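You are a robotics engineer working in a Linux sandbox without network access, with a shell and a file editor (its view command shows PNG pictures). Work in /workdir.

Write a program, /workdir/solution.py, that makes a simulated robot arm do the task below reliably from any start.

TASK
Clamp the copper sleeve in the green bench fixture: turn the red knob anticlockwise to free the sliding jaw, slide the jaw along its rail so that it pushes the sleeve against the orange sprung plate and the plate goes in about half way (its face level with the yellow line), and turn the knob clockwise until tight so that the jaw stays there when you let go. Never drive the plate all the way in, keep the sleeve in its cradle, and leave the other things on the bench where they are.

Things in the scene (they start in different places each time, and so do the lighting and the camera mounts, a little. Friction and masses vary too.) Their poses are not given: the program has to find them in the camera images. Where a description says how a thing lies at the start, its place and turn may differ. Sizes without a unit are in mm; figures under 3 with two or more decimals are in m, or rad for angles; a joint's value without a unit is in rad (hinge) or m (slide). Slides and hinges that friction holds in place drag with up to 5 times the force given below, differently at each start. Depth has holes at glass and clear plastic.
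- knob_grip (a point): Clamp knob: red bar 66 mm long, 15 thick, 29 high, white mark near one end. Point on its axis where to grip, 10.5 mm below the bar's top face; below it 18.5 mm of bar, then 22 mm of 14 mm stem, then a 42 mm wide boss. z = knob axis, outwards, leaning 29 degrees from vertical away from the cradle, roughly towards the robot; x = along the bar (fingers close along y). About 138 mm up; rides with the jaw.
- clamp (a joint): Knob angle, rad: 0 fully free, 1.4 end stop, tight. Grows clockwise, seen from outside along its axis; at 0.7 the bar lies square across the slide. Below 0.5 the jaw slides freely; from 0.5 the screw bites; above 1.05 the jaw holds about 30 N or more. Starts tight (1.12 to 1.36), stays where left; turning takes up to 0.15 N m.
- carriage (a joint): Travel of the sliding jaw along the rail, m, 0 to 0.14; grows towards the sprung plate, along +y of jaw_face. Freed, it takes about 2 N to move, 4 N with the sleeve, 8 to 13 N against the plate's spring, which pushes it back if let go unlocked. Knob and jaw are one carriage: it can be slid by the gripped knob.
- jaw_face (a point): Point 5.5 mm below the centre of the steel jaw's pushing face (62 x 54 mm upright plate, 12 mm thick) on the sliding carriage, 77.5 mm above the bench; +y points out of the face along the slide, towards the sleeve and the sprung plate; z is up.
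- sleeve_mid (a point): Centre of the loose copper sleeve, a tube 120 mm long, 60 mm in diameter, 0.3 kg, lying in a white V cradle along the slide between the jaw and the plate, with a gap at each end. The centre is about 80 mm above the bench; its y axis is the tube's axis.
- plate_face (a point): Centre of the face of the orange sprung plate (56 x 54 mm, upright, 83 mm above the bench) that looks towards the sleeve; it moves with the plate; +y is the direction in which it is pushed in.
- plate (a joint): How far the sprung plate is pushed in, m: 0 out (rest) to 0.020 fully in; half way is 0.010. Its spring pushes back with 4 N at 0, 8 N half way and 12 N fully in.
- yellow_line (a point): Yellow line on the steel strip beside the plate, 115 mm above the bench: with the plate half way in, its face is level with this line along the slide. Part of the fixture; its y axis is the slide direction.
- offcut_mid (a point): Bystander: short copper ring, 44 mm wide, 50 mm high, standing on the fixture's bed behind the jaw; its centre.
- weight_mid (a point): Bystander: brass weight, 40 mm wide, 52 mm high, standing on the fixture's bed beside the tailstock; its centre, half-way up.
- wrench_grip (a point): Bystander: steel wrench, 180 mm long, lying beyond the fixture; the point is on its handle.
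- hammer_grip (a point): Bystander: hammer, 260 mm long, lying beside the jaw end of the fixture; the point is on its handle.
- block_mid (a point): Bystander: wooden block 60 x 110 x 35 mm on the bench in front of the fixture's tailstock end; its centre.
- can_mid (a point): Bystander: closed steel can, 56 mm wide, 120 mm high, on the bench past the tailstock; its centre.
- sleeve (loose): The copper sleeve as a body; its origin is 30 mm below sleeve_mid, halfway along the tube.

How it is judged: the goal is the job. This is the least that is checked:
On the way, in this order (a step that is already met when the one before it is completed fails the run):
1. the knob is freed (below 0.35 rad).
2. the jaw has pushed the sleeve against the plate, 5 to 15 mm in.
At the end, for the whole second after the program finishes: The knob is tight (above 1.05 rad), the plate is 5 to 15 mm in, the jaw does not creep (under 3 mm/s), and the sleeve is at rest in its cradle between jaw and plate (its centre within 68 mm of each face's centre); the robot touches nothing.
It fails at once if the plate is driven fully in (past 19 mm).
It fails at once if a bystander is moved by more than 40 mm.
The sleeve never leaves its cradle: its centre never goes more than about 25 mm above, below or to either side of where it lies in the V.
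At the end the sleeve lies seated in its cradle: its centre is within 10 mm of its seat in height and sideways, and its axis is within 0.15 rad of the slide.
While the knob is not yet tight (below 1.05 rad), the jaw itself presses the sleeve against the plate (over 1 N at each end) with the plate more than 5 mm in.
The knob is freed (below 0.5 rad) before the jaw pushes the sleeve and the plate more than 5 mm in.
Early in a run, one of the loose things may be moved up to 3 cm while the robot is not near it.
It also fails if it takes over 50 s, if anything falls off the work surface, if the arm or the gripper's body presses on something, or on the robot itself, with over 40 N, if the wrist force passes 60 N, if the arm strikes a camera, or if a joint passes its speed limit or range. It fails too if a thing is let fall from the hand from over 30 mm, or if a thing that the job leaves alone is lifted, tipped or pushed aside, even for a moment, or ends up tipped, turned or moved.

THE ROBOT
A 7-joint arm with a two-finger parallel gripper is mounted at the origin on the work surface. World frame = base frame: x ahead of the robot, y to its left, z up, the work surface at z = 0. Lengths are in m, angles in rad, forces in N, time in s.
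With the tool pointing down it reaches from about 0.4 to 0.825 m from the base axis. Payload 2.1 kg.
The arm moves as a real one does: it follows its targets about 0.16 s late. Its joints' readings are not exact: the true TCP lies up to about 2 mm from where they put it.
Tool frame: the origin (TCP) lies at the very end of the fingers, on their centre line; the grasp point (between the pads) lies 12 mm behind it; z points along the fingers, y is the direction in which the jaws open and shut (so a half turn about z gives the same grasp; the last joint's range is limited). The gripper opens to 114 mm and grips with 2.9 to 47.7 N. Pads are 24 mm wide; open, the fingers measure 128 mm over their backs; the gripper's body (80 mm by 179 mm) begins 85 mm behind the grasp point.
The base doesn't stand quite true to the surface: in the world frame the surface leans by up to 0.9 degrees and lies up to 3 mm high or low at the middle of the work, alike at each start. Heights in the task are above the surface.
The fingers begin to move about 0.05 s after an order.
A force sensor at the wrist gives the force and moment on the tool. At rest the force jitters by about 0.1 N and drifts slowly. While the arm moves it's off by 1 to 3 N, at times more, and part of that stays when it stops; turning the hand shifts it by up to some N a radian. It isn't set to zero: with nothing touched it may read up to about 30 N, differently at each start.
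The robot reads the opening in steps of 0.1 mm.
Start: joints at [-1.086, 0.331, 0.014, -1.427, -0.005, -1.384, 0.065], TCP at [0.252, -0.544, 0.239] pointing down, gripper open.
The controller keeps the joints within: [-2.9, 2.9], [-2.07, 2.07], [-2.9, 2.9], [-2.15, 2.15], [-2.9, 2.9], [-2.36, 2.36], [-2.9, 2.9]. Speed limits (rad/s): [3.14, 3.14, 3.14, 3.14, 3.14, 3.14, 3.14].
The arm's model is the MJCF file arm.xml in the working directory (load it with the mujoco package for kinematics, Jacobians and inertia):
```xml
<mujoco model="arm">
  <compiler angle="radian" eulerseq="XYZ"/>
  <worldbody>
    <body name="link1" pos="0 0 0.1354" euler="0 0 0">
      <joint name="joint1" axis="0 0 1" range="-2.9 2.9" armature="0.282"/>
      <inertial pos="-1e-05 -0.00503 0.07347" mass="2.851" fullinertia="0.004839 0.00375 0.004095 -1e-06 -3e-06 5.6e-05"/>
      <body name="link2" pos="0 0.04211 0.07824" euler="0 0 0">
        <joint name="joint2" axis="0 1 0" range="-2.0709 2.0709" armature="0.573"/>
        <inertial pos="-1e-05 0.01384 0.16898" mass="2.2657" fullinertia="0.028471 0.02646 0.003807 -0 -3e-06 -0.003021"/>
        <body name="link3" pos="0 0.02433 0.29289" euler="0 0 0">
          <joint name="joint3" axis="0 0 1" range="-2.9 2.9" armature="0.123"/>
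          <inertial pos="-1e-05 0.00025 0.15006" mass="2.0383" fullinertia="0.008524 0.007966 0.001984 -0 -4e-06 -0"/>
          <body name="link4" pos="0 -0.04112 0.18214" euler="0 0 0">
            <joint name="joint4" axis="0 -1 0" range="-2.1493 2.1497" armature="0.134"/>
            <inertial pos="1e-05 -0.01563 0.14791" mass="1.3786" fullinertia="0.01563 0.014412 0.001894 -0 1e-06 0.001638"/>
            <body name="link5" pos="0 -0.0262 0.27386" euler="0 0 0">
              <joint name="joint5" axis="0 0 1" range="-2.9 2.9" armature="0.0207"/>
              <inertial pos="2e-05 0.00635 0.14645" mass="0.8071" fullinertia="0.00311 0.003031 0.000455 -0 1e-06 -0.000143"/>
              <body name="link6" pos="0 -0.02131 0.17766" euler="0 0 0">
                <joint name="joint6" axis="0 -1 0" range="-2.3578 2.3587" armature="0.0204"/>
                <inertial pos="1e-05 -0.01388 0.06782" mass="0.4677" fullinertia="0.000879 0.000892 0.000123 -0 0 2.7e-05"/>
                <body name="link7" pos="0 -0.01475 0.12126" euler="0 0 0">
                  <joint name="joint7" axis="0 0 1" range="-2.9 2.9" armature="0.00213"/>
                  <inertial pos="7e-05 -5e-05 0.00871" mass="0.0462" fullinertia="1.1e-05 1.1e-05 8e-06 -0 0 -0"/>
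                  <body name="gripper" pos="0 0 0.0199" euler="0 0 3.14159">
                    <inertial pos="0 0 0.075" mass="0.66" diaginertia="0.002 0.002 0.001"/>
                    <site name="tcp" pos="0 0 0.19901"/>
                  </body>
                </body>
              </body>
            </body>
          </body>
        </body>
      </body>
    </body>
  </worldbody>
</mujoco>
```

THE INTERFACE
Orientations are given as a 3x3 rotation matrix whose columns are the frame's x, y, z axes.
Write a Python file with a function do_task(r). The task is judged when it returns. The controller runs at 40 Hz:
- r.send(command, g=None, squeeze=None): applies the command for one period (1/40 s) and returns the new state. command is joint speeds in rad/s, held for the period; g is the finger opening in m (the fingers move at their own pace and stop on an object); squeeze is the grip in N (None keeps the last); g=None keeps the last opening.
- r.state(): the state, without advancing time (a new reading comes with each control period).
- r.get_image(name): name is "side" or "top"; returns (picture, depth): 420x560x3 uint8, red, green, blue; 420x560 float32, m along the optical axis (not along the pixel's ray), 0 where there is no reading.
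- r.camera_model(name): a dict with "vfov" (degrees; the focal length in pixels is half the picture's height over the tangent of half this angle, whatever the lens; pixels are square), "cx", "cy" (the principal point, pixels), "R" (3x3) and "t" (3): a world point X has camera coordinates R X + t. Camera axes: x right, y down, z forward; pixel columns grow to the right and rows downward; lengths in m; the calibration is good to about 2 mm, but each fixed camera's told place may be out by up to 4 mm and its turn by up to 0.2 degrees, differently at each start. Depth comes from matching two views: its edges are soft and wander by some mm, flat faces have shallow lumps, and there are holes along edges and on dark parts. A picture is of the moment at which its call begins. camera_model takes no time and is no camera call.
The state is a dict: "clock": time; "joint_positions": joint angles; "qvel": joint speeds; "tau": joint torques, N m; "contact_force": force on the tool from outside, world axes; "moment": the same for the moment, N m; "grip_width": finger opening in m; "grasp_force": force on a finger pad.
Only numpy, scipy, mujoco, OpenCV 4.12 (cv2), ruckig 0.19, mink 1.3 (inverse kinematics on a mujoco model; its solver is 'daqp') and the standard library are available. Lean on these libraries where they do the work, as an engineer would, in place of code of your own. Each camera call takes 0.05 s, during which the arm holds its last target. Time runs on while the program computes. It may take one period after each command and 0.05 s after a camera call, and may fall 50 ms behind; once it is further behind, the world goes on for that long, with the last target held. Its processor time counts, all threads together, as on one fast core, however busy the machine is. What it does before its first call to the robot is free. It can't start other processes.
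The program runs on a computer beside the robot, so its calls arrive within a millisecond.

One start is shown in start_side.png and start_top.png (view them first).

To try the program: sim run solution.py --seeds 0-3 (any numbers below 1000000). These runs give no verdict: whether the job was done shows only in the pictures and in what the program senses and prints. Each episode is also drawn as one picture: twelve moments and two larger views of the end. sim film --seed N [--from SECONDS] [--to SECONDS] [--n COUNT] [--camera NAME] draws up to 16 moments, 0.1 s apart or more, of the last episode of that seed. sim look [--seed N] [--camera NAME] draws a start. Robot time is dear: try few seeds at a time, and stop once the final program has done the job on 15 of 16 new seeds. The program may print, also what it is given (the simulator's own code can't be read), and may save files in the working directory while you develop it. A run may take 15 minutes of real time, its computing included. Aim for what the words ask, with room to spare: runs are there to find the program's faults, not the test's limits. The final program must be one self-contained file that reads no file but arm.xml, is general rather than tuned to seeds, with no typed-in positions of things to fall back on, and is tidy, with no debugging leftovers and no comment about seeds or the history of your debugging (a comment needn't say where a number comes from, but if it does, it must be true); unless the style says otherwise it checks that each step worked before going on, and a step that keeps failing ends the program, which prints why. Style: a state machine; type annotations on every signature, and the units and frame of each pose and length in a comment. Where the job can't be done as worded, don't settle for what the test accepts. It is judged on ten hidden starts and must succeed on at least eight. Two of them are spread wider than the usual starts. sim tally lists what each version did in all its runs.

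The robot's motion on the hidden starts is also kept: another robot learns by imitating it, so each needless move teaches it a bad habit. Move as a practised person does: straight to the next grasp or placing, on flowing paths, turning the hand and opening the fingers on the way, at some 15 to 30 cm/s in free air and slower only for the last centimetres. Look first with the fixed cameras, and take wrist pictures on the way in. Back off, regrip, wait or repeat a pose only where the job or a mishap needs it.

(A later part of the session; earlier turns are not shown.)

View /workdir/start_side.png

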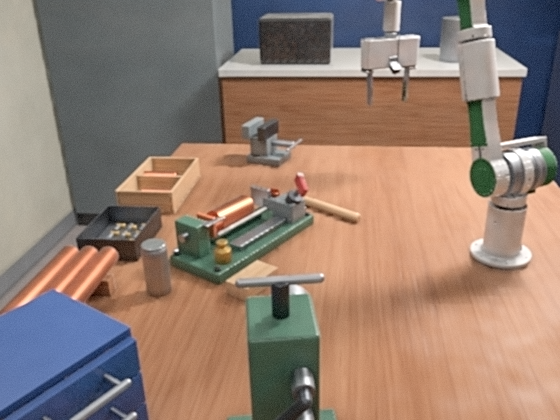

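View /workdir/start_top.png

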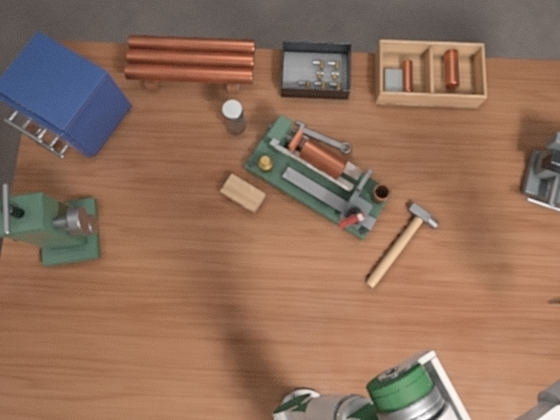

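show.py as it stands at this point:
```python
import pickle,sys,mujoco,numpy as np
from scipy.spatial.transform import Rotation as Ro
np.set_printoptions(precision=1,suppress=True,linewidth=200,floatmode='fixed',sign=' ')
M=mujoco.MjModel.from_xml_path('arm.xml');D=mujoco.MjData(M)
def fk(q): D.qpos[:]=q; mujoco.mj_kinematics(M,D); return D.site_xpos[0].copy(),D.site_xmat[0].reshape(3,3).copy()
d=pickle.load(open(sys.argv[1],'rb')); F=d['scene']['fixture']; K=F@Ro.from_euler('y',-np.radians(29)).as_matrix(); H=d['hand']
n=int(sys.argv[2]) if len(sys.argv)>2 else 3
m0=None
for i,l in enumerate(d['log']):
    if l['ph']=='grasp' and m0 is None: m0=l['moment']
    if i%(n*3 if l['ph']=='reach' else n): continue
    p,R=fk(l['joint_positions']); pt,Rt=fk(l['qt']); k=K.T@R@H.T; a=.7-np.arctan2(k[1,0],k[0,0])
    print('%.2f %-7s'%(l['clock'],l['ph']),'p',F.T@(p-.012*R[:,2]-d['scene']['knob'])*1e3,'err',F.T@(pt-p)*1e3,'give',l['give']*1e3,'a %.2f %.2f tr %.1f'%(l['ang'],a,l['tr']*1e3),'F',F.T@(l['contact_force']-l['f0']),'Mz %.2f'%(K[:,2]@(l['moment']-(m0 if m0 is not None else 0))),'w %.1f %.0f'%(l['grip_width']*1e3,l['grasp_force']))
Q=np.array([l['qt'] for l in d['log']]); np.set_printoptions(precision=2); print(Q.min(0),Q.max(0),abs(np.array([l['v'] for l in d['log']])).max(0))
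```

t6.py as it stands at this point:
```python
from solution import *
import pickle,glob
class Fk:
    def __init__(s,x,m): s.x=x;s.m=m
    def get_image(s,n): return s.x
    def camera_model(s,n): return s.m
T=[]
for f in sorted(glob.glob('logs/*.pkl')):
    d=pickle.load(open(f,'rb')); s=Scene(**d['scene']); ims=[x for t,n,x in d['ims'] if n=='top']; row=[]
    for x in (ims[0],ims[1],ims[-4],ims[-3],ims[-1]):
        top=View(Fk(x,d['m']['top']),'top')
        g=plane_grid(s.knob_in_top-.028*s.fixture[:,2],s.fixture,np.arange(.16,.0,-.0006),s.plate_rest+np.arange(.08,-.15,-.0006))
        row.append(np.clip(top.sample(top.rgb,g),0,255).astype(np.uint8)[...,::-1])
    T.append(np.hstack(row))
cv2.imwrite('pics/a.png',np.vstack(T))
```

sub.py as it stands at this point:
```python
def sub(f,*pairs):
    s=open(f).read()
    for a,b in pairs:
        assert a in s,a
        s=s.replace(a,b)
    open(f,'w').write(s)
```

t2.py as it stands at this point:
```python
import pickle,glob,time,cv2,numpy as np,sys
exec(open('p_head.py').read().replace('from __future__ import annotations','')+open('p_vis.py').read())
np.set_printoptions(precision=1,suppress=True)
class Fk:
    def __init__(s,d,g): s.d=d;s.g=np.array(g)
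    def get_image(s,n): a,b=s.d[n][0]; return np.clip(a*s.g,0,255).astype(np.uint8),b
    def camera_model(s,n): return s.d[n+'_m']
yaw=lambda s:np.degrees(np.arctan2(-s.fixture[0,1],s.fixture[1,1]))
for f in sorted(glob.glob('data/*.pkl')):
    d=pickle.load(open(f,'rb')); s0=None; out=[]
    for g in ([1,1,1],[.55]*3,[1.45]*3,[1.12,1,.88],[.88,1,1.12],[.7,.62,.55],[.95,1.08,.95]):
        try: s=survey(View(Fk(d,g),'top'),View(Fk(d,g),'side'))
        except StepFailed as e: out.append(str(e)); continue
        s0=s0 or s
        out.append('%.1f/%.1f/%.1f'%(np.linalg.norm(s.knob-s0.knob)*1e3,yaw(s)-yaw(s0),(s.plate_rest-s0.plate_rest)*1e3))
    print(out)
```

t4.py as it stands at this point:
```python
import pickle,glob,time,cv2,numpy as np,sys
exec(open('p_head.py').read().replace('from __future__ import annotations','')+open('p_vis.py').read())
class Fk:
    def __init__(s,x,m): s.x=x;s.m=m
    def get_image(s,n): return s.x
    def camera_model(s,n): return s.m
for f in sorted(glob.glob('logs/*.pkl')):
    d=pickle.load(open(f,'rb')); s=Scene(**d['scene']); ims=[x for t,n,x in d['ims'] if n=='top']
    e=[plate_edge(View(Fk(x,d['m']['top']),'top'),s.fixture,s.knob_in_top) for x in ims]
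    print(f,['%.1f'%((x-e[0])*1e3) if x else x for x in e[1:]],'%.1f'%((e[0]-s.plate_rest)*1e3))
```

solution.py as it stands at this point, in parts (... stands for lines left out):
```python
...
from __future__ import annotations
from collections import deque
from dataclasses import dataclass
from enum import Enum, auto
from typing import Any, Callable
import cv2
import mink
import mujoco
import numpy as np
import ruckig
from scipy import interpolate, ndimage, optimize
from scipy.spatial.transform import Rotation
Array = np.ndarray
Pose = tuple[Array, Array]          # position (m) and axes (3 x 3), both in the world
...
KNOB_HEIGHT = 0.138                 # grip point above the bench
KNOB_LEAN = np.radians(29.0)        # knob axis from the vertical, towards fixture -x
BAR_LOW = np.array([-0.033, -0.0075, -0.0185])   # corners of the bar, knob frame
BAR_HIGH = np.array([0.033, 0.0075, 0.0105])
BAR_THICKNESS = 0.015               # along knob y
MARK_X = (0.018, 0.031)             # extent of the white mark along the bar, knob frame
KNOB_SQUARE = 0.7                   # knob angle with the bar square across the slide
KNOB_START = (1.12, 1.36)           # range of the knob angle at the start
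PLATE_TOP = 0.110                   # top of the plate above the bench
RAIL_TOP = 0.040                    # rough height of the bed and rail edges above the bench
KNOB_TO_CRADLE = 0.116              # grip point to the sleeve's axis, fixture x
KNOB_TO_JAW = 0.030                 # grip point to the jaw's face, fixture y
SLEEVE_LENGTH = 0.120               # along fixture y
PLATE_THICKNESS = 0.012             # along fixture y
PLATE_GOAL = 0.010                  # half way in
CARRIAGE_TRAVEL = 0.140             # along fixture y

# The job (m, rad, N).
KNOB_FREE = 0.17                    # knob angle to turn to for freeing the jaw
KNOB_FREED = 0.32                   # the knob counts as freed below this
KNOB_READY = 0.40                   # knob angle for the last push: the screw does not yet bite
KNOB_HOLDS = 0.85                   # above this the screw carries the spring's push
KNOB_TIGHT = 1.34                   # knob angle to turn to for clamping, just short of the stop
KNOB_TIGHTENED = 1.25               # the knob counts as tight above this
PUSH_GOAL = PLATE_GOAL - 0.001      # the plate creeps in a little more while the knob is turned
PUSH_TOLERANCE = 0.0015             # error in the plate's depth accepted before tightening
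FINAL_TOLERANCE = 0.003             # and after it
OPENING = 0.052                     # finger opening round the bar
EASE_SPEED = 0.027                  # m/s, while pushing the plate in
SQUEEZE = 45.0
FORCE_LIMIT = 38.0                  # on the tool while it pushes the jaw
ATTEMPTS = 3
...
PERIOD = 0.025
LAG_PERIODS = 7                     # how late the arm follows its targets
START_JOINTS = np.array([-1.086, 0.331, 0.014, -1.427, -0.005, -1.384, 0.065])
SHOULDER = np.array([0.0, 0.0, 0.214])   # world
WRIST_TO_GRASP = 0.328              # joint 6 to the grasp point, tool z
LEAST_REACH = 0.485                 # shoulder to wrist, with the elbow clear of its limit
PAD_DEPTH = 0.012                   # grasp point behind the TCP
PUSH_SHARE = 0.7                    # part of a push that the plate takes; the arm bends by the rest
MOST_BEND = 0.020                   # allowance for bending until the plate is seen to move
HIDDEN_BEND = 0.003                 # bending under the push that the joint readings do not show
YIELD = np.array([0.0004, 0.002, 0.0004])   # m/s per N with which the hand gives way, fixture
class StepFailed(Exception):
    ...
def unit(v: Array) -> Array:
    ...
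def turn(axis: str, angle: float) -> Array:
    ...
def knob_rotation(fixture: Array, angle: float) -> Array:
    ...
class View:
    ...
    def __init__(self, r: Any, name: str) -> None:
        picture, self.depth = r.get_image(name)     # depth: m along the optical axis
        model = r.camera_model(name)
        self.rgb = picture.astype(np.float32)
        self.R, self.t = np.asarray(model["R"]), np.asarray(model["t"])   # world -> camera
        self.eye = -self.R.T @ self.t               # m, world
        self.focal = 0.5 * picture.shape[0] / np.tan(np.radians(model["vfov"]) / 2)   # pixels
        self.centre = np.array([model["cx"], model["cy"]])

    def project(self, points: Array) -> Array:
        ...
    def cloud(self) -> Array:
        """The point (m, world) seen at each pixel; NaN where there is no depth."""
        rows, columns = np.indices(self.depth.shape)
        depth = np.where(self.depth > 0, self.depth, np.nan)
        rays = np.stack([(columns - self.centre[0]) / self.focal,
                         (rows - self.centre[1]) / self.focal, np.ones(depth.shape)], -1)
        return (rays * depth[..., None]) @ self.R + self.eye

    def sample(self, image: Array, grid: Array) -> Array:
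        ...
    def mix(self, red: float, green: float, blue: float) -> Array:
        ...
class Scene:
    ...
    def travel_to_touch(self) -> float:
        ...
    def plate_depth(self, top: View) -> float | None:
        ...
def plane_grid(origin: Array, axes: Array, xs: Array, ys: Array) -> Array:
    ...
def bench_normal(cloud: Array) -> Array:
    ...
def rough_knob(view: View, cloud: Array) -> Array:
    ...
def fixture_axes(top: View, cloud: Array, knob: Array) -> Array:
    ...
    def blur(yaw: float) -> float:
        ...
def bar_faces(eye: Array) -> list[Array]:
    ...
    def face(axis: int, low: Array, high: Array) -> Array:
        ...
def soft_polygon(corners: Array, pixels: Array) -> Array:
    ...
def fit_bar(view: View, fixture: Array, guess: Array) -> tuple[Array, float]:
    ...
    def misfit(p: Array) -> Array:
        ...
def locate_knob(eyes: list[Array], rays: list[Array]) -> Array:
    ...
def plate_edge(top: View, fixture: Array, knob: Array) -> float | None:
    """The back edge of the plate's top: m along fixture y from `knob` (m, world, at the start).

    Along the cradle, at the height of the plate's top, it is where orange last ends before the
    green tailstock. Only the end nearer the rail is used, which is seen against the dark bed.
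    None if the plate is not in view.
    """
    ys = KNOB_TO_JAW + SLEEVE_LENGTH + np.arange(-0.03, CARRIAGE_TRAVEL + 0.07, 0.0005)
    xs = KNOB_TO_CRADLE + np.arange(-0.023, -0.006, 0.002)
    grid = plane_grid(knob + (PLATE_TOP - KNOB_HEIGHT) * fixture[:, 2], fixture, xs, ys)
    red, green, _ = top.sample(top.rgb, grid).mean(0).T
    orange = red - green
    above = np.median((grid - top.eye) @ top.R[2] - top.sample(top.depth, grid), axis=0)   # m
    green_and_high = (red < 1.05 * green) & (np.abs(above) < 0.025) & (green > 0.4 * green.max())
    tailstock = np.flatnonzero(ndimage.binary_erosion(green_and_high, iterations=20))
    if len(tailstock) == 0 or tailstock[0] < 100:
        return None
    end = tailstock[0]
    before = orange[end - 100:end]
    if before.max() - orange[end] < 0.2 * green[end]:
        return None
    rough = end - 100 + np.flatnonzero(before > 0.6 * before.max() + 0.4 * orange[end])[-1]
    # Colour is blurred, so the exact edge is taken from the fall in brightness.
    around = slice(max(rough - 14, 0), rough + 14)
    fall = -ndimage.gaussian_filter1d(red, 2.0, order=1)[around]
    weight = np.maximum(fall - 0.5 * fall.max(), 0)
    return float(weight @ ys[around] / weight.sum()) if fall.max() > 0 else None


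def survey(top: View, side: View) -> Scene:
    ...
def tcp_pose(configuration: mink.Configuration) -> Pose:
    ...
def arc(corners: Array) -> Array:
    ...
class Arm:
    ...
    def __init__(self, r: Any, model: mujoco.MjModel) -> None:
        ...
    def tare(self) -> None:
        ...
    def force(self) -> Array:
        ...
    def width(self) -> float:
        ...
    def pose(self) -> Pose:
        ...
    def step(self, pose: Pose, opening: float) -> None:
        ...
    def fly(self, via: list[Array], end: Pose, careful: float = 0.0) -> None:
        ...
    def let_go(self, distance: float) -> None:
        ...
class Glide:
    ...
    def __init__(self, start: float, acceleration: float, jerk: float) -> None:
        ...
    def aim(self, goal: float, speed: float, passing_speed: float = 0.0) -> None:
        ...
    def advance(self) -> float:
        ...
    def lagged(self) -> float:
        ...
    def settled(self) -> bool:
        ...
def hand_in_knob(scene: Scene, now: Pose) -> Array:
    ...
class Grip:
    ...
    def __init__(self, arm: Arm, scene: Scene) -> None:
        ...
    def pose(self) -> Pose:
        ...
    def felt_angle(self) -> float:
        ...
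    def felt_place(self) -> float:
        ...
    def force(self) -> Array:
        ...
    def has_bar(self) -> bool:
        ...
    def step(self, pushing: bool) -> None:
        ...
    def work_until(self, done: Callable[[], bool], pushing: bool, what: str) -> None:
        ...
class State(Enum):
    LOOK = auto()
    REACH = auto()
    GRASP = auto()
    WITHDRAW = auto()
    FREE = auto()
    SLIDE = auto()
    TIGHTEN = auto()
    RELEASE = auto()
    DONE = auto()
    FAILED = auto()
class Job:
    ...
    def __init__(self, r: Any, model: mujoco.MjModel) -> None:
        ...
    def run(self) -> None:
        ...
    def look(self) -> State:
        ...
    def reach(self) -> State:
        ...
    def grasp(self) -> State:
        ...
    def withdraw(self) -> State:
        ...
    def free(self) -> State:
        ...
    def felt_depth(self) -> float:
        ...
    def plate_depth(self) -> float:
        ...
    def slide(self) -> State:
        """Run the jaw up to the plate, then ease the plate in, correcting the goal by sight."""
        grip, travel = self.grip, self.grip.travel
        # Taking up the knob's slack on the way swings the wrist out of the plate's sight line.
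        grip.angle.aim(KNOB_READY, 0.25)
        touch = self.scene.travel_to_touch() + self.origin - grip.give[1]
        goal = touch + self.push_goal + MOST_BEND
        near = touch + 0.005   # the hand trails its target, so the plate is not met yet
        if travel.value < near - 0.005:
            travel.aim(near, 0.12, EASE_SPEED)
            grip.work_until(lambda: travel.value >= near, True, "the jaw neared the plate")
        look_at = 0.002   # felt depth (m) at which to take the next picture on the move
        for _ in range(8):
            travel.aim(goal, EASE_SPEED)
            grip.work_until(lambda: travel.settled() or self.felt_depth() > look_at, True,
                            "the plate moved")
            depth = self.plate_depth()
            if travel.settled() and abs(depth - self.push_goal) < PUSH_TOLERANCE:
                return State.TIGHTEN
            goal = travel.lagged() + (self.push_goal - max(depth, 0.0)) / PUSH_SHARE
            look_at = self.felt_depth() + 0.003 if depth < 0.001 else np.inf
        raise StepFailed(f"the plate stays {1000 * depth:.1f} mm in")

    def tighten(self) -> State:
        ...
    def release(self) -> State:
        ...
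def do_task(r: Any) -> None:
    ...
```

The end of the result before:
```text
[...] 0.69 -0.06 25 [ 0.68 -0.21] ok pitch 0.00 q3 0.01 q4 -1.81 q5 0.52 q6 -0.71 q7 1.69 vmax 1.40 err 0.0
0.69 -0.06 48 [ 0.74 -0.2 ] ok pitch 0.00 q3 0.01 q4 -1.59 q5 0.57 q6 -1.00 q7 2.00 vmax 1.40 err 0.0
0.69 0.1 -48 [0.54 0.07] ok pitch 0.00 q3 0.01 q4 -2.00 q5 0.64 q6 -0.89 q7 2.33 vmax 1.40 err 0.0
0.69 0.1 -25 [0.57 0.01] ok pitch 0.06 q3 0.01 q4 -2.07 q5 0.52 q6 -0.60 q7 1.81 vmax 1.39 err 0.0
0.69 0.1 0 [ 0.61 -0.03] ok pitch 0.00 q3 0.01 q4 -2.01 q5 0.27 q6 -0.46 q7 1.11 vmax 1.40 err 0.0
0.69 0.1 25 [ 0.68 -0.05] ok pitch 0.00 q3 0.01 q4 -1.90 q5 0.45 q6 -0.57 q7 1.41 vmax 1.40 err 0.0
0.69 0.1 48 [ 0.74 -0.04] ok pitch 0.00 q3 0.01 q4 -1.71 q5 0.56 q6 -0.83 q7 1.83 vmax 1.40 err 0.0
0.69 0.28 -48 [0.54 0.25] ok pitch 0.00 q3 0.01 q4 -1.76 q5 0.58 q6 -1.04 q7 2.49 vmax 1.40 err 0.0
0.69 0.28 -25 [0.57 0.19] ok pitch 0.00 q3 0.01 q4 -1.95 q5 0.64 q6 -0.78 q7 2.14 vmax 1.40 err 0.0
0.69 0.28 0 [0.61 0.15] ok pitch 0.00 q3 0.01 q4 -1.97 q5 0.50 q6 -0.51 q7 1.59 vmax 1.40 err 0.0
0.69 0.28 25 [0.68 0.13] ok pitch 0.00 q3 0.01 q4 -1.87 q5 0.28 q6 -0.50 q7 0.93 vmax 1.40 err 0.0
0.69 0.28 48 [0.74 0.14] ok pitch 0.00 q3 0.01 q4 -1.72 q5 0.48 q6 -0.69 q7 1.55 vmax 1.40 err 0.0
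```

```bash
cd /workdir; rm logs/*; cat solution.py p_dev.py > dev.py; sim run dev.py --seeds 100,104 | grep -v drawn; (cat dev.py; echo "LEAST_REACH=9") > inj.py; sim run inj.py --seeds 104;  python show.py $(ls -t logs/*|head -1) 6 | cut -c1-150 | tail -42; python t6.py
```

View /workdir/pics/a.png

```text
seed 100: ran (10.07 s, 0.07 s of it while the program computed)
  peaks (forces smoothed over 0.04 s; joint_speed as a share of its limit): {'wrist_N': 11.29, 'joint_speed': 0.3}
  printed:
    knob [0.4425 0.0051 0.136 ] yaw -11 a0 1.21 touch 58.1 pitch 0.58 origin 2.7 freed 2.6 [0.411  2.9204 1.3027]
    The plate is not in clear view; going by the hand's travel.
    t 5.72 seen 2.3 felt 2.3 ang 0.38 Fy -7.1
    The plate is not in clear view; going by the hand's travel.
    t 6.19 seen 8.2 felt 8.2 ang 0.39 Fy -8.9
    t 7.42 seen 8.3 felt 9.1 ang 1.33 Fy 0.1
    Clamped, with the plate 8.5 mm in.
    logs/218759019.pkl
seed 104: ran (10.17 s, 0.07 s of it while the program computed)
  peaks (forces smoothed over 0.04 s; joint_speed as a share of its limit): {'wrist_N': 13.45, 'joint_speed': 0.43}
  printed:
    knob [ 0.4161 -0.0542  0.1382] yaw -22 a0 1.24 touch 80.8 pitch 0.70 origin 0.3 freed -1.5 [0.2028 0.1162 0.7882]
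    The plate is not in clear view; going by the hand's travel.
    t 5.83 seen 2.3 felt 2.3 ang 0.39 Fy -9.5
    The plate is not in clear view; going by the hand's travel.
    t 6.30 seen 8.3 felt 8.3 ang 0.39 Fy -11.8
    t 7.53 seen 10.8 felt 12.9 ang 1.33 Fy 1.6
    Clamped, with the plate 10.9 mm in.
    logs/218756402.pkl
2 run
seed 104: ran (10.15 s, 0.1 s of it while the program computed)
  peaks (forces smoothed over 0.04 s; joint_speed as a share of its limit): {'wrist_N': 13.33, 'joint_speed': 0.43}
  printed:
    knob [ 0.4161 -0.0542  0.1382] yaw -22 a0 1.24 touch 80.8 pitch 0.80 origin 0.2 freed -1.9 [0.2546 0.115  0.7861]
    The plate is not in clear view; going by the hand's travel.
    t 5.78 seen 2.1 felt 2.1 ang 0.39 Fy -9.7
    The plate is not in clear view; going by the hand's travel.
    t 6.28 seen 8.6 felt 8.6 ang 0.39 Fy -11.7
    t 7.50 seen 10.6 felt 12.8 ang 1.33 Fy 0.8
    Clamped, with the plate 10.5 mm in.
    logs/218789668.pkl
seed 104 drawn, picture: /workdir/pics/film_41_104.png
1 run
1.57 reach   p [  90.3 -246.1  116.0] err [-7.1 42.3 -3.7] give [ 0.0  0.0  0.0] a 1.24 1.25 tr 0.0 F [-0.1  0.8 -0.2] Mz 0.14 w 52.0 0
2.02 reach   p [  62.5 -119.5   99.1] err [-17.5  40.4 -11.5] give [ 0.0  0.0  0.0] a 1.24 1.23 tr 0.0 F [-1.0  0.1  0.2] Mz 0.18 w 52.0 0
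2.48 reach   p [ 17.4 -27.3  51.9] err [ -7.9  11.8 -17.0] give [ 0.0  0.0  0.0] a 1.24 1.22 tr 0.0 F [ 1.1  0.9  0.4] Mz 0.20 w 52.0 0
2.92 reach   p [ 1.3 -2.1  6.1] err [-1.3  2.1 -6.1] give [ 0.0  0.0  0.0] a 1.24 1.24 tr 0.0 F [ 0.2  0.9 -0.5] Mz 0.19 w 52.0 0
3.08 grasp   p [ 0.3 -0.4  1.3] err [-0.3  0.4 -1.3] give [ 0.0  0.0  0.0] a 1.24 1.24 tr 0.0 F [-0.2  0.2  0.2] Mz 0.01 w 46.5 0
3.23 grasp   p [ 0.2 -0.2  0.4] err [-0.3  0.2 -0.4] give [ 0.0  0.0  0.0] a 1.24 1.24 tr 0.0 F [ 0.1 -0.0 -0.0] Mz 0.00 w 27.5 0
3.38 free    p [ 0.4  0.2  0.3] err [-0.4 -0.2 -0.3] give [ 0.0  0.0  0.0] a 1.24 1.24 tr 0.0 F [ 0.9  0.3  0.7] Mz -0.09 w 14.9 45
3.52 free    p [ 0.4  0.2  0.3] err [-0.6 -0.6 -0.4] give [ 0.0  0.0  0.0] a 1.17 1.24 tr 0.0 F [ 1.7  0.1  3.4] Mz -0.27 w 14.9 45
3.67 free    p [ 0.3 -0.0  0.2] err [-0.6 -1.2 -0.3] give [ 0.0  0.2  0.1] a 0.99 1.17 tr 0.0 F [ 2.5 -0.5  4.1] Mz -0.31 w 14.9 45
3.83 free    p [ 0.2 -0.6  0.2] err [-0.3 -1.1 -0.0] give [ 0.1  0.2  0.3] a 0.78 1.00 tr 0.0 F [ 2.8  0.4  5.5] Mz -0.29 w 14.9 45
3.98 free    p [ 0.2 -1.2  0.2] err [ 0.0 -0.5  0.4] give [ 0.2  0.2  0.5] a 0.57 0.80 tr 0.0 F [ 2.8 -0.1  5.4] Mz -0.22 w 14.9 45
4.12 free    p [ 0.3 -1.8  0.3] err [ 0.3  0.2  0.7] give [ 0.2  0.2  0.7] a 0.36 0.58 tr 0.0 F [ 2.3  0.8  4.4] Mz -0.14 w 14.9 45
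4.28 free    p [ 0.6 -2.4  0.5] err [ 0.1  1.2  0.6] give [ 0.3  0.1  0.8] a 0.21 0.38 tr 0.0 F [ 0.5 -1.9 -0.3] Mz 0.01 w 14.9 45
4.42 slide   p [ 0.9 -0.0  0.6] err [-0.5  0.6  0.3] give [ 0.3  0.1  0.8] a 0.18 0.23 tr 0.8 F [ 1.6 -1.3 -0.7] Mz 0.26 w 14.9 45
4.58 slide   p [ 1.0  1.9  0.7] err [-0.8  8.6  0.1] give [ 0.3  0.1  0.8] a 0.21 0.19 tr 10.2 F [ 2.4 -1.0  0.6] Mz -0.17 w 14.9 45
4.72 slide   p [ 1.0  5.0  0.7] err [-0.8 23.0 -0.0] give [ 0.4  0.1  0.8] a 0.25 0.21 tr 27.6 F [ 1.7 -2.9 -3.6] Mz 0.34 w 14.9 45
4.88 slide   p [  1.1  21.4   0.7] err [-0.7 24.7  0.0] give [ 0.4  0.1  0.8] a 0.29 0.25 tr 45.6 F [ 2.0 -3.2  0.0] Mz 0.64 w 14.9 45
5.03 slide   p [  1.1  41.2   0.7] err [-0.7 22.9  0.0] give [ 0.5  0.1  0.8] a 0.33 0.29 tr 63.6 F [ 4.2 -5.5 -1.8] Mz 0.37 w 14.9 45
5.17 slide   p [  1.2  58.7   0.7] err [-0.7 21.1  0.0] give [ 0.6  0.1  0.8] a 0.36 0.32 tr 79.4 F [ 2.6 -6.1 -1.7] Mz 0.86 w 14.9 45
5.33 slide   p [  1.3  74.5   0.6] err [-0.7 12.0  0.1] give [ 0.7  0.1  0.8] a 0.40 0.36 tr 86.0 F [ 2.6 -5.5 -1.3] Mz 0.67 w 14.9 45
5.47 slide   p [  1.3  81.8   0.6] err [-0.5  8.5  0.1] give [ 0.8  0.1  0.8] a 0.40 0.39 tr 90.0 F [ 3.3 -4.3 -1.8] Mz 0.68 w 14.9 45
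5.62 slide   p [  1.3  83.3   0.6] err [-0.4 11.0  0.1] give [ 0.9  0.1  0.7] a 0.40 0.39 tr 94.1 F [ 3.0 -9.1 -1.6] Mz 1.27 w 14.9 45
5.78 slide   p [  1.4  86.1   0.7] err [-0.4 12.3  0.0] give [ 1.0  0.1  0.7] a 0.40 0.39 tr 98.1 F [ 2.4 -9.7 -1.2] Mz 1.40 w 14.9 45
5.97 slide   p [  1.4  89.1   0.7] err [-0.3 13.4  0.0] give [ 1.0  0.1  0.7] a 0.40 0.39 tr 102.2 F [  2.6 -11.2  -2.2] Mz 1.49 w 14.9 45
6.12 slide   p [  1.4  91.5   0.7] err [-0.2 12.8 -0.0] give [ 1.1  0.1  0.7] a 0.40 0.39 tr 104.0 F [  2.9 -11.8  -2.1] Mz 1.56 w 14.9 45
6.28 slide   p [  1.4  92.6   0.7] err [-0.2 11.7 -0.1] give [ 1.2  0.1  0.7] a 0.40 0.39 tr 104.0 F [  2.9 -11.7  -2.1] Mz 1.59 w 14.9 45
6.47 tighten p [  1.4  92.6   0.7] err [-0.1 11.9 -0.2] give [ 1.3  0.1  0.6] a 0.43 0.39 tr 104.0 F [  3.0 -12.0  -2.1] Mz 1.66 w 14.9 45
6.62 tighten p [  1.4  93.5   0.6] err [-0.0 12.0 -0.2] give [ 1.4  0.1  0.6] a 0.57 0.43 tr 104.0 F [  3.6 -13.6  -0.1] Mz 1.97 w 14.9 45
6.78 tighten p [  1.2  95.1   0.5] err [  0.4  11.0   0.1] give [ 1.5  0.1  0.6] a 0.78 0.57 tr 104.0 F [  2.5 -11.2   1.5] Mz 1.82 w 14.9 45
6.92 tighten p [  1.1  95.6   0.4] err [  0.9  10.4   0.5] give [ 1.5  0.1  0.7] a 0.99 0.77 tr 104.0 F [  2.8 -11.4   3.8] Mz 1.69 w 14.9 45
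7.08 tighten p [  1.0  96.3   0.4] err [ 1.3  7.7  0.9] give [ 1.6 -1.5  0.8] a 1.20 0.97 tr 103.6 F [  1.8 -12.0   5.2] Mz 1.57 w 14.9 45
7.22 tighten p [  1.2  96.7   0.4] err [ 1.1 -1.3  0.9] give [ 1.6 -4.2  1.0] a 1.32 1.18 tr 98.5 F [ 0.5 -7.2  2.6] Mz 0.92 w 14.9 45
7.38 tighten p [  1.3  96.8   0.6] err [ 0.5 -5.6  0.5] give [ 1.6 -4.9  1.0] a 1.34 1.31 tr 95.8 F [ 0.6  0.8 -2.5] Mz 0.01 w 14.9 45
7.58 release p [  1.3  96.8   0.6] err [ 0.4 -5.8  0.4] give [ 1.6 -4.9  1.0] a 1.34 1.33 tr 95.8 F [ 3.2  1.9 -4.5] Mz -0.13 w 14.9 45
7.72 release p [-0.1 95.1  1.3] err [ 1.7 -4.2 -0.3] give [ 1.6 -4.9  1.0] a 1.34 1.33 tr 95.8 F [ 0.5  0.2 -0.2] Mz 0.02 w 26.3 0
7.88 release p [  0.6  93.0   1.6] err [ 1.6 -3.6  2.6] give [ 1.6 -4.9  1.0] a 1.34 1.34 tr 95.8 F [ 0.4 -0.1  0.5] Mz 0.02 w 46.1 0
8.03 release p [-0.3 89.2  4.3] err [ 5.5 -6.9 14.6] give [ 1.6 -4.9  1.0] a 1.34 1.34 tr 95.8 F [ 0.0  0.4 -0.4] Mz 0.04 w 51.8 0
8.18 release p [  3.8  82.0  19.3] err [  5.4 -10.2  21.5] give [ 1.6 -4.9  1.0] a 1.34 1.34 tr 95.8 F [-0.2 -0.2  0.3] Mz 0.02 w 52.0 0
8.32 release p [  8.5  72.1  39.9] err [ 3.8 -8.6 18.1] give [ 1.6 -4.9  1.0] a 1.34 1.34 tr 95.8 F [-0.4 -0.1  0.3] Mz 0.02 w 52.0 0
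8.47 release p [ 11.8  64.2  56.0] err [ 1.4 -3.2  7.1] give [ 1.6 -4.9  1.0] a 1.34 1.34 tr 95.8 F [-0.0  0.6  0.6] Mz 0.03 w 52.0 0
8.62 release p [ 12.8  61.3  61.9] err [ 0.3 -0.4  1.3] give [ 1.6 -4.9  1.0] a 1.34 1.34 tr 95.8 F [ 0.2  0.5 -0.5] Mz 0.02 w 52.0 0
[-1.09  0.14 -0.00 -1.93 -0.21 -1.53  0.06] [ 0.19  0.36  0.01 -1.43  0.53 -1.18  0.48] [ 0.62  0.28  0.03  0.47  0.85  0.44  0.30]
```

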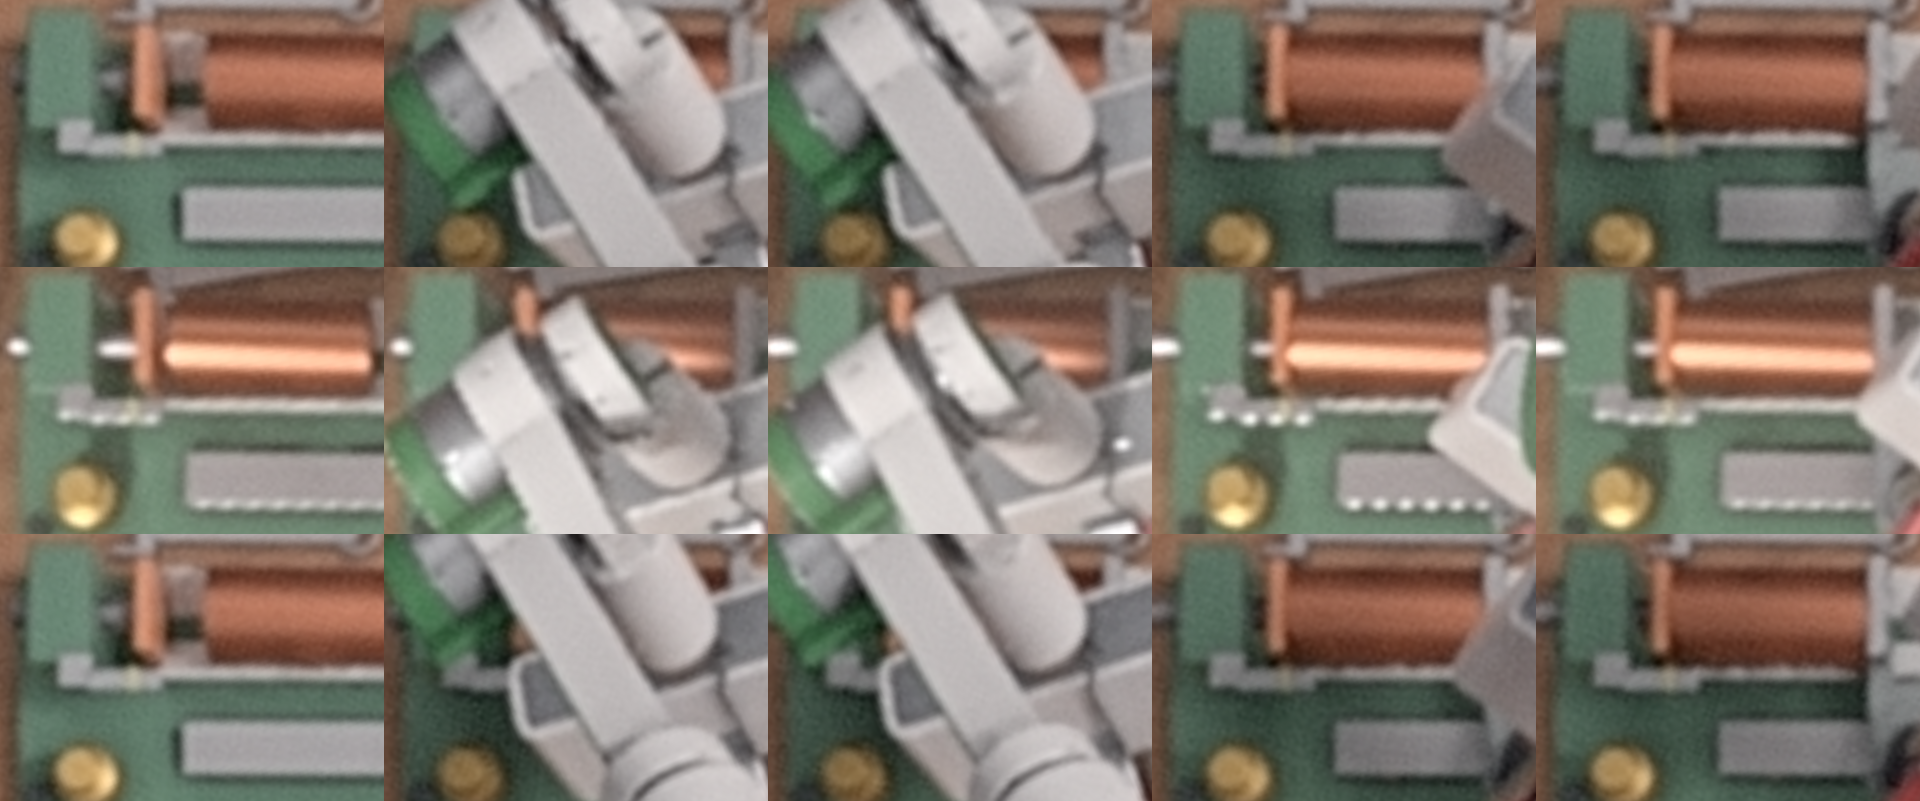

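```bash
cd /workdir; python - <<'E'
from sub import sub
sub('p_head.py',("KNOB_READY = 0.40                   # knob angle for the last push: the screw does not yet bite\n",""))
sub('p_mot.py',("        # Taking up the knob's slack on the way swings the wrist out of the plate's sight line.\n        grip.angle.aim(KNOB_READY, 0.25)\n",""),("> 0.009:","> 0.007:"))
sub('p_vis.py',
("        picture, self.depth = r.get_image(name)     # depth: m along the optical axis\n","        picture, depth = r.get_image(name)\n"),
("        self.R, self.t =","        self.depth = np.where(depth > 0, depth, np.nan).astype(np.float32)   # m, optical axis\n        self.R, self.t ="),
("        depth = np.where(self.depth > 0, self.depth, np.nan)\n",""),("np.ones(depth.shape)","np.ones(rows.shape)"),("rays * depth[","rays * self.depth["),
('''    above = np.median((grid - top.eye) @ top.R[2] - top.sample(top.depth, grid), axis=0)   # m
    green_and_high = (red < 0.97 * green) & (np.abs(above) < 0.025) & (green > 0.4 * green.max())
'''.replace('0.97','1.05'),'''    above = (grid - top.eye) @ top.R[2] - top.sample(top.depth, grid)   # m, towards the camera
    level = np.mean(np.abs(above) > 0.025, axis=0) < 0.5
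    green_and_high = (red < 1.05 * green) & level & (green > 0.4 * green.max())
'''),
("    if before.max() - orange[end] < 0.2 * green[end]:","    covered = np.mean(above[:, end - 100:end] > 0.08) > 0.05\n    if covered or before.max() - orange[end] < 0.2 * green[end]:"))
E
cat p_head.py p_vis.py p_mot.py > solution.py; awk 'length>100' solution.py; OMP_NUM_THREADS=1 python t2.py | cut -c1-140; python t4.py
```

```text
['0.0/0.0/0.0', '0.0/0.1/-0.1', '1.0/-0.0/1.5', '0.4/0.0/-0.2', '0.1/0.0/0.1', '0.2/0.2/-0.4', '1.1/0.0/-1.1']
['0.0/0.0/0.0', '0.0/0.1/-0.3', '0.8/0.1/0.6', '0.2/-0.0/-0.2', '0.2/-0.1/0.3', '0.1/-0.1/0.1', '1.2/-0.2/-0.9']
['0.0/0.0/0.0', '0.1/0.1/-0.3', '0.9/-0.0/0.7', '0.3/-0.0/-0.1', '0.2/-0.1/0.4', '0.2/-0.0/-0.1', '1.3/-0.0/-1.2']
['0.0/0.0/0.0', '0.0/0.4/-0.6', '0.9/-0.2/0.9', '0.2/-0.3/0.4', '0.1/-0.3/0.4', '0.1/-0.2/0.4', '2.0/-0.3/-1.4']
['0.0/0.0/0.0', '0.0/0.3/-0.5', '0.8/-0.0/0.2', '0.2/0.0/-0.2', '0.2/-0.1/0.4', '0.2/0.1/-0.4', '1.6/-0.1/-1.5']
['0.0/0.0/0.0', '0.1/0.1/-0.2', '3.9/-0.2/-3.7', '0.4/-0.3/0.1', '0.3/-0.5/1.0', '0.1/-0.3/0.4', '3.2/-0.5/-3.3']
['0.0/0.0/0.0', '0.0/0.1/-0.2', '0.6/-0.1/0.5', '0.2/0.1/-0.2', '0.2/-0.1/0.2', '0.2/0.4/-0.5', '1.7/-0.1/-1.9']
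['0.0/0.0/0.0', '0.0/0.2/-0.3', '1.7/-0.1/0.8', '0.5/-0.0/-0.0', '0.1/-0.4/0.6', '0.0/-0.4/0.5', '1.6/-0.4/-1.1']
['0.0/0.0/0.0', '0.1/0.1/-0.2', '0.7/0.0/0.5', '0.3/0.1/-0.4', '0.3/-0.3/1.0', '0.2/0.1/-0.4', '1.0/-0.2/-0.6']
['0.0/0.0/0.0', '0.1/0.2/-0.5', '6.2/0.0/-5.3', '0.2/0.2/-0.3', '0.2/-0.2/0.4', '0.2/0.2/-0.3', '5.4/-0.3/-3.9']
['0.0/0.0/0.0', '0.0/0.1/-0.3', '0.9/-0.0/0.2', '0.2/0.2/-0.6', '0.2/0.1/0.0', '0.3/0.3/-0.7', '1.6/0.1/-1.7']
['0.0/0.0/0.0', '0.1/0.2/-0.4', '1.1/-0.2/-0.7', '0.5/-0.2/-0.2', '0.4/-0.4/1.0', '0.3/-0.1/0.0', '1.9/-0.4/-1.6']
logs/218756402.pkl [None, None, '10.8', '10.9', '10.8'] 0.0
logs/218759019.pkl [None, None, '8.3', '8.5', '8.4'] 0.0
logs/218789668.pkl [None, None, '10.6', '10.5', '10.5'] 0.0
```

```bash
cd /workdir; sim run solution.py --seeds 200-207 | grep -v "printed\|drawn" | sed 's/(forces.*limit)//'; sim run solution.py --seeds 208-215 | grep -v "printed\|drawn"| sed 's/(forces.*limit)//'; sim tally; python - <<'E'
import glob,cv2,numpy as np,os
T=[]
for s in range(200,216):
    im=cv2.imread(sorted(glob.glob(f'pics/film_*_{s}.png'),key=os.path.getmtime)[-1]); T.append(np.hstack([im[735:975,120:440],im[835:1075,720:940]]))
cv2.imwrite('pics/a.png',np.vstack([np.hstack(T[i:i+4]) for i in range(0,16,4)]))
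E
```

View /workdir/pics/a.png

```text
seed 200: ran (10.67 s, 0.27 s of it while the program computed)
  peaks : {'wrist_N': 14.6, 'joint_speed': 0.29}
    Clamped, with the plate 9.2 mm in.
seed 201: ran (10.17 s, 0.07 s of it while the program computed)
  peaks : {'wrist_N': 13.9, 'joint_speed': 0.31}
    Clamped, with the plate 10.2 mm in.
seed 202: ran (10.19 s, 0.22 s of it while the program computed)
  peaks : {'wrist_N': 15.27, 'joint_speed': 0.29}
    Clamped, with the plate 9.8 mm in.
seed 203: ran (10.77 s, 0.14 s of it while the program computed)
  peaks : {'wrist_N': 14.48, 'joint_speed': 0.3}
    Clamped, with the plate 10.3 mm in.
seed 204: ran (10.28 s, 0.11 s of it while the program computed)
  peaks : {'wrist_N': 12.89, 'joint_speed': 0.28}
    The plate is not in clear view; going by the hand's travel.
    The plate is not in clear view; going by the hand's travel.
    Clamped, with the plate 8.7 mm in.
seed 205: ran (10.36 s, 0.13 s of it while the program computed)
  peaks : {'wrist_N': 13.29, 'joint_speed': 0.26}
    Clamped, with the plate 9.8 mm in.
seed 206: ran (10.48 s, 0.33 s of it while the program computed)
  peaks : {'wrist_N': 13.49, 'joint_speed': 0.3}
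    Clamped, with the plate 10.2 mm in.
seed 207: ran (10.87 s, 0.29 s of it while the program computed)
  peaks : {'wrist_N': 15.64, 'joint_speed': 0.31}
    Clamped, with the plate 9.7 mm in.
8 run
seed 208: ran (11.2 s, 0.23 s of it while the program computed)
  peaks : {'wrist_N': 16.02, 'joint_speed': 0.41}
    Clamped, with the plate 11.1 mm in.
seed 209: ran (10.9 s, 0.1 s of it while the program computed)
  peaks : {'wrist_N': 16.39, 'joint_speed': 0.39}
    Clamped, with the plate 10.4 mm in.
seed 210: ran (14.32 s, 0.12 s of it while the program computed)
  peaks : {'wrist_N': 15.27, 'joint_speed': 0.32}
    The plate is not in clear view; going by the hand's travel.
    TIGHTEN failed: the plate is 6.0 mm in with the knob tight
    The plate is not in clear view; going by the hand's travel.
    The plate is not in clear view; going by the hand's travel.
    The plate is not in clear view; going by the hand's travel.
    Clamped, with the plate 8.8 mm in.
seed 211: ran (10.36 s, 0.13 s of it while the program computed)
  peaks : {'wrist_N': 13.53, 'joint_speed': 0.42}
    Clamped, with the plate 9.8 mm in.
seed 212: ran (10.17 s, 0.15 s of it while the program computed)
  peaks : {'wrist_N': 15.54, 'joint_speed': 0.35}
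    Clamped, with the plate 9.7 mm in.
seed 213: ran (10.93 s, 0.46 s of it while the program computed)
  peaks : {'wrist_N': 12.83, 'joint_speed': 0.34}
    Clamped, with the plate 10.1 mm in.
seed 214: ran (9.97 s, 0.15 s of it while the program computed)
  peaks : {'wrist_N': 12.66, 'joint_speed': 0.36}
    Clamped, with the plate 9.0 mm in.
seed 215: ran (9.84 s, 0.09 s of it while the program computed)
  peaks : {'wrist_N': 15.56, 'joint_speed': 0.4}
    Clamped, with the plate 12.3 mm in.
8 run
versions 1-1: 2 runs
version 2, grab.py: 10 runs, on seeds 2-11; peak wrist force 0 N, highest fall 0 mm, largest shift of a thing to be left alone 0 mm
version 3, dev.py: 1 runs, on seeds 0; peak wrist force 13 N, highest fall 0 mm, largest shift of a thing to be left alone 0 mm
version 4, z.py: 1 runs, on seeds 0; peak wrist force 0 N, highest fall 0 mm, largest shift of a thing to be left alone 0 mm
version 5, dev.py: 4 runs, on seeds 1-4; peak wrist force 17 N, highest fall 0 mm, largest shift of a thing to be left alone 0 mm
version 6, dev.py: 4 runs, on seeds 8-11; peak wrist force 20 N, highest fall 0 mm, largest shift of a thing to be left alone 0 mm
version 7, dev.py: 4 runs, on seeds 5-8; peak wrist force 17 N, highest fall 0 mm, largest shift of a thing to be left alone 0 mm
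version 8, inj.py: 2 runs, on seeds 12-13; peak wrist force 18 N, highest fall 0 mm, largest shift of a thing to be left alone 0 mm
version 9, solution.py: 8 runs, on seeds 100-107; peak wrist force 17 N, highest fall 0 mm, largest shift of a thing to be left alone 0 mm
version 10, dev.py: 2 runs, on seeds 100,104; peak wrist force 15 N, highest fall 0 mm, largest shift of a thing to be left alone 0 mm
version 11, dev.py: 2 runs, on seeds 100,104; peak wrist force 13 N, highest fall 0 mm, largest shift of a thing to be left alone 0 mm
version 12, inj.py: 1 runs, on seeds 104; peak wrist force 13 N, highest fall 0 mm, largest shift of a thing to be left alone 0 mm
version 13, solution.py as it stands: 16 runs, on seeds 200-215; peak wrist force 16 N, highest fall 0 mm, largest shift of a thing to be left alone 0 mm
```

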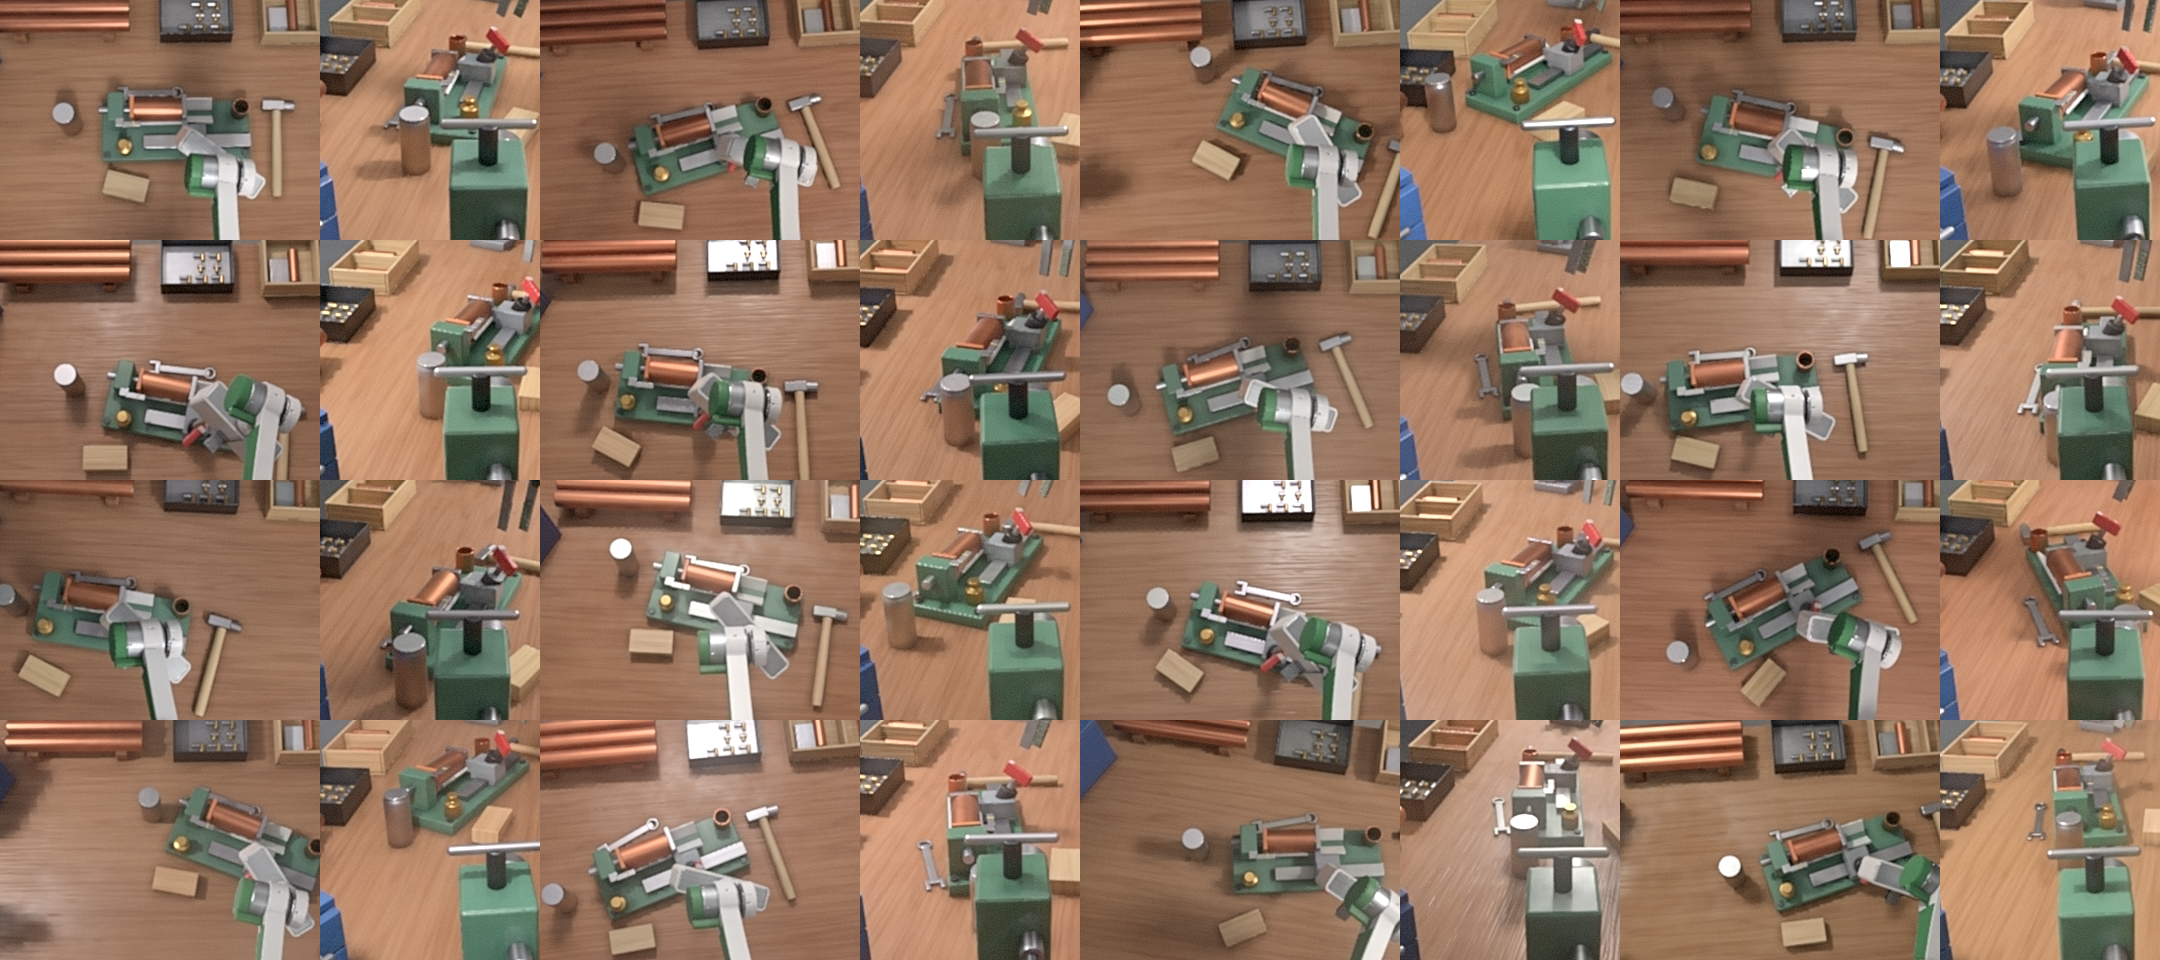

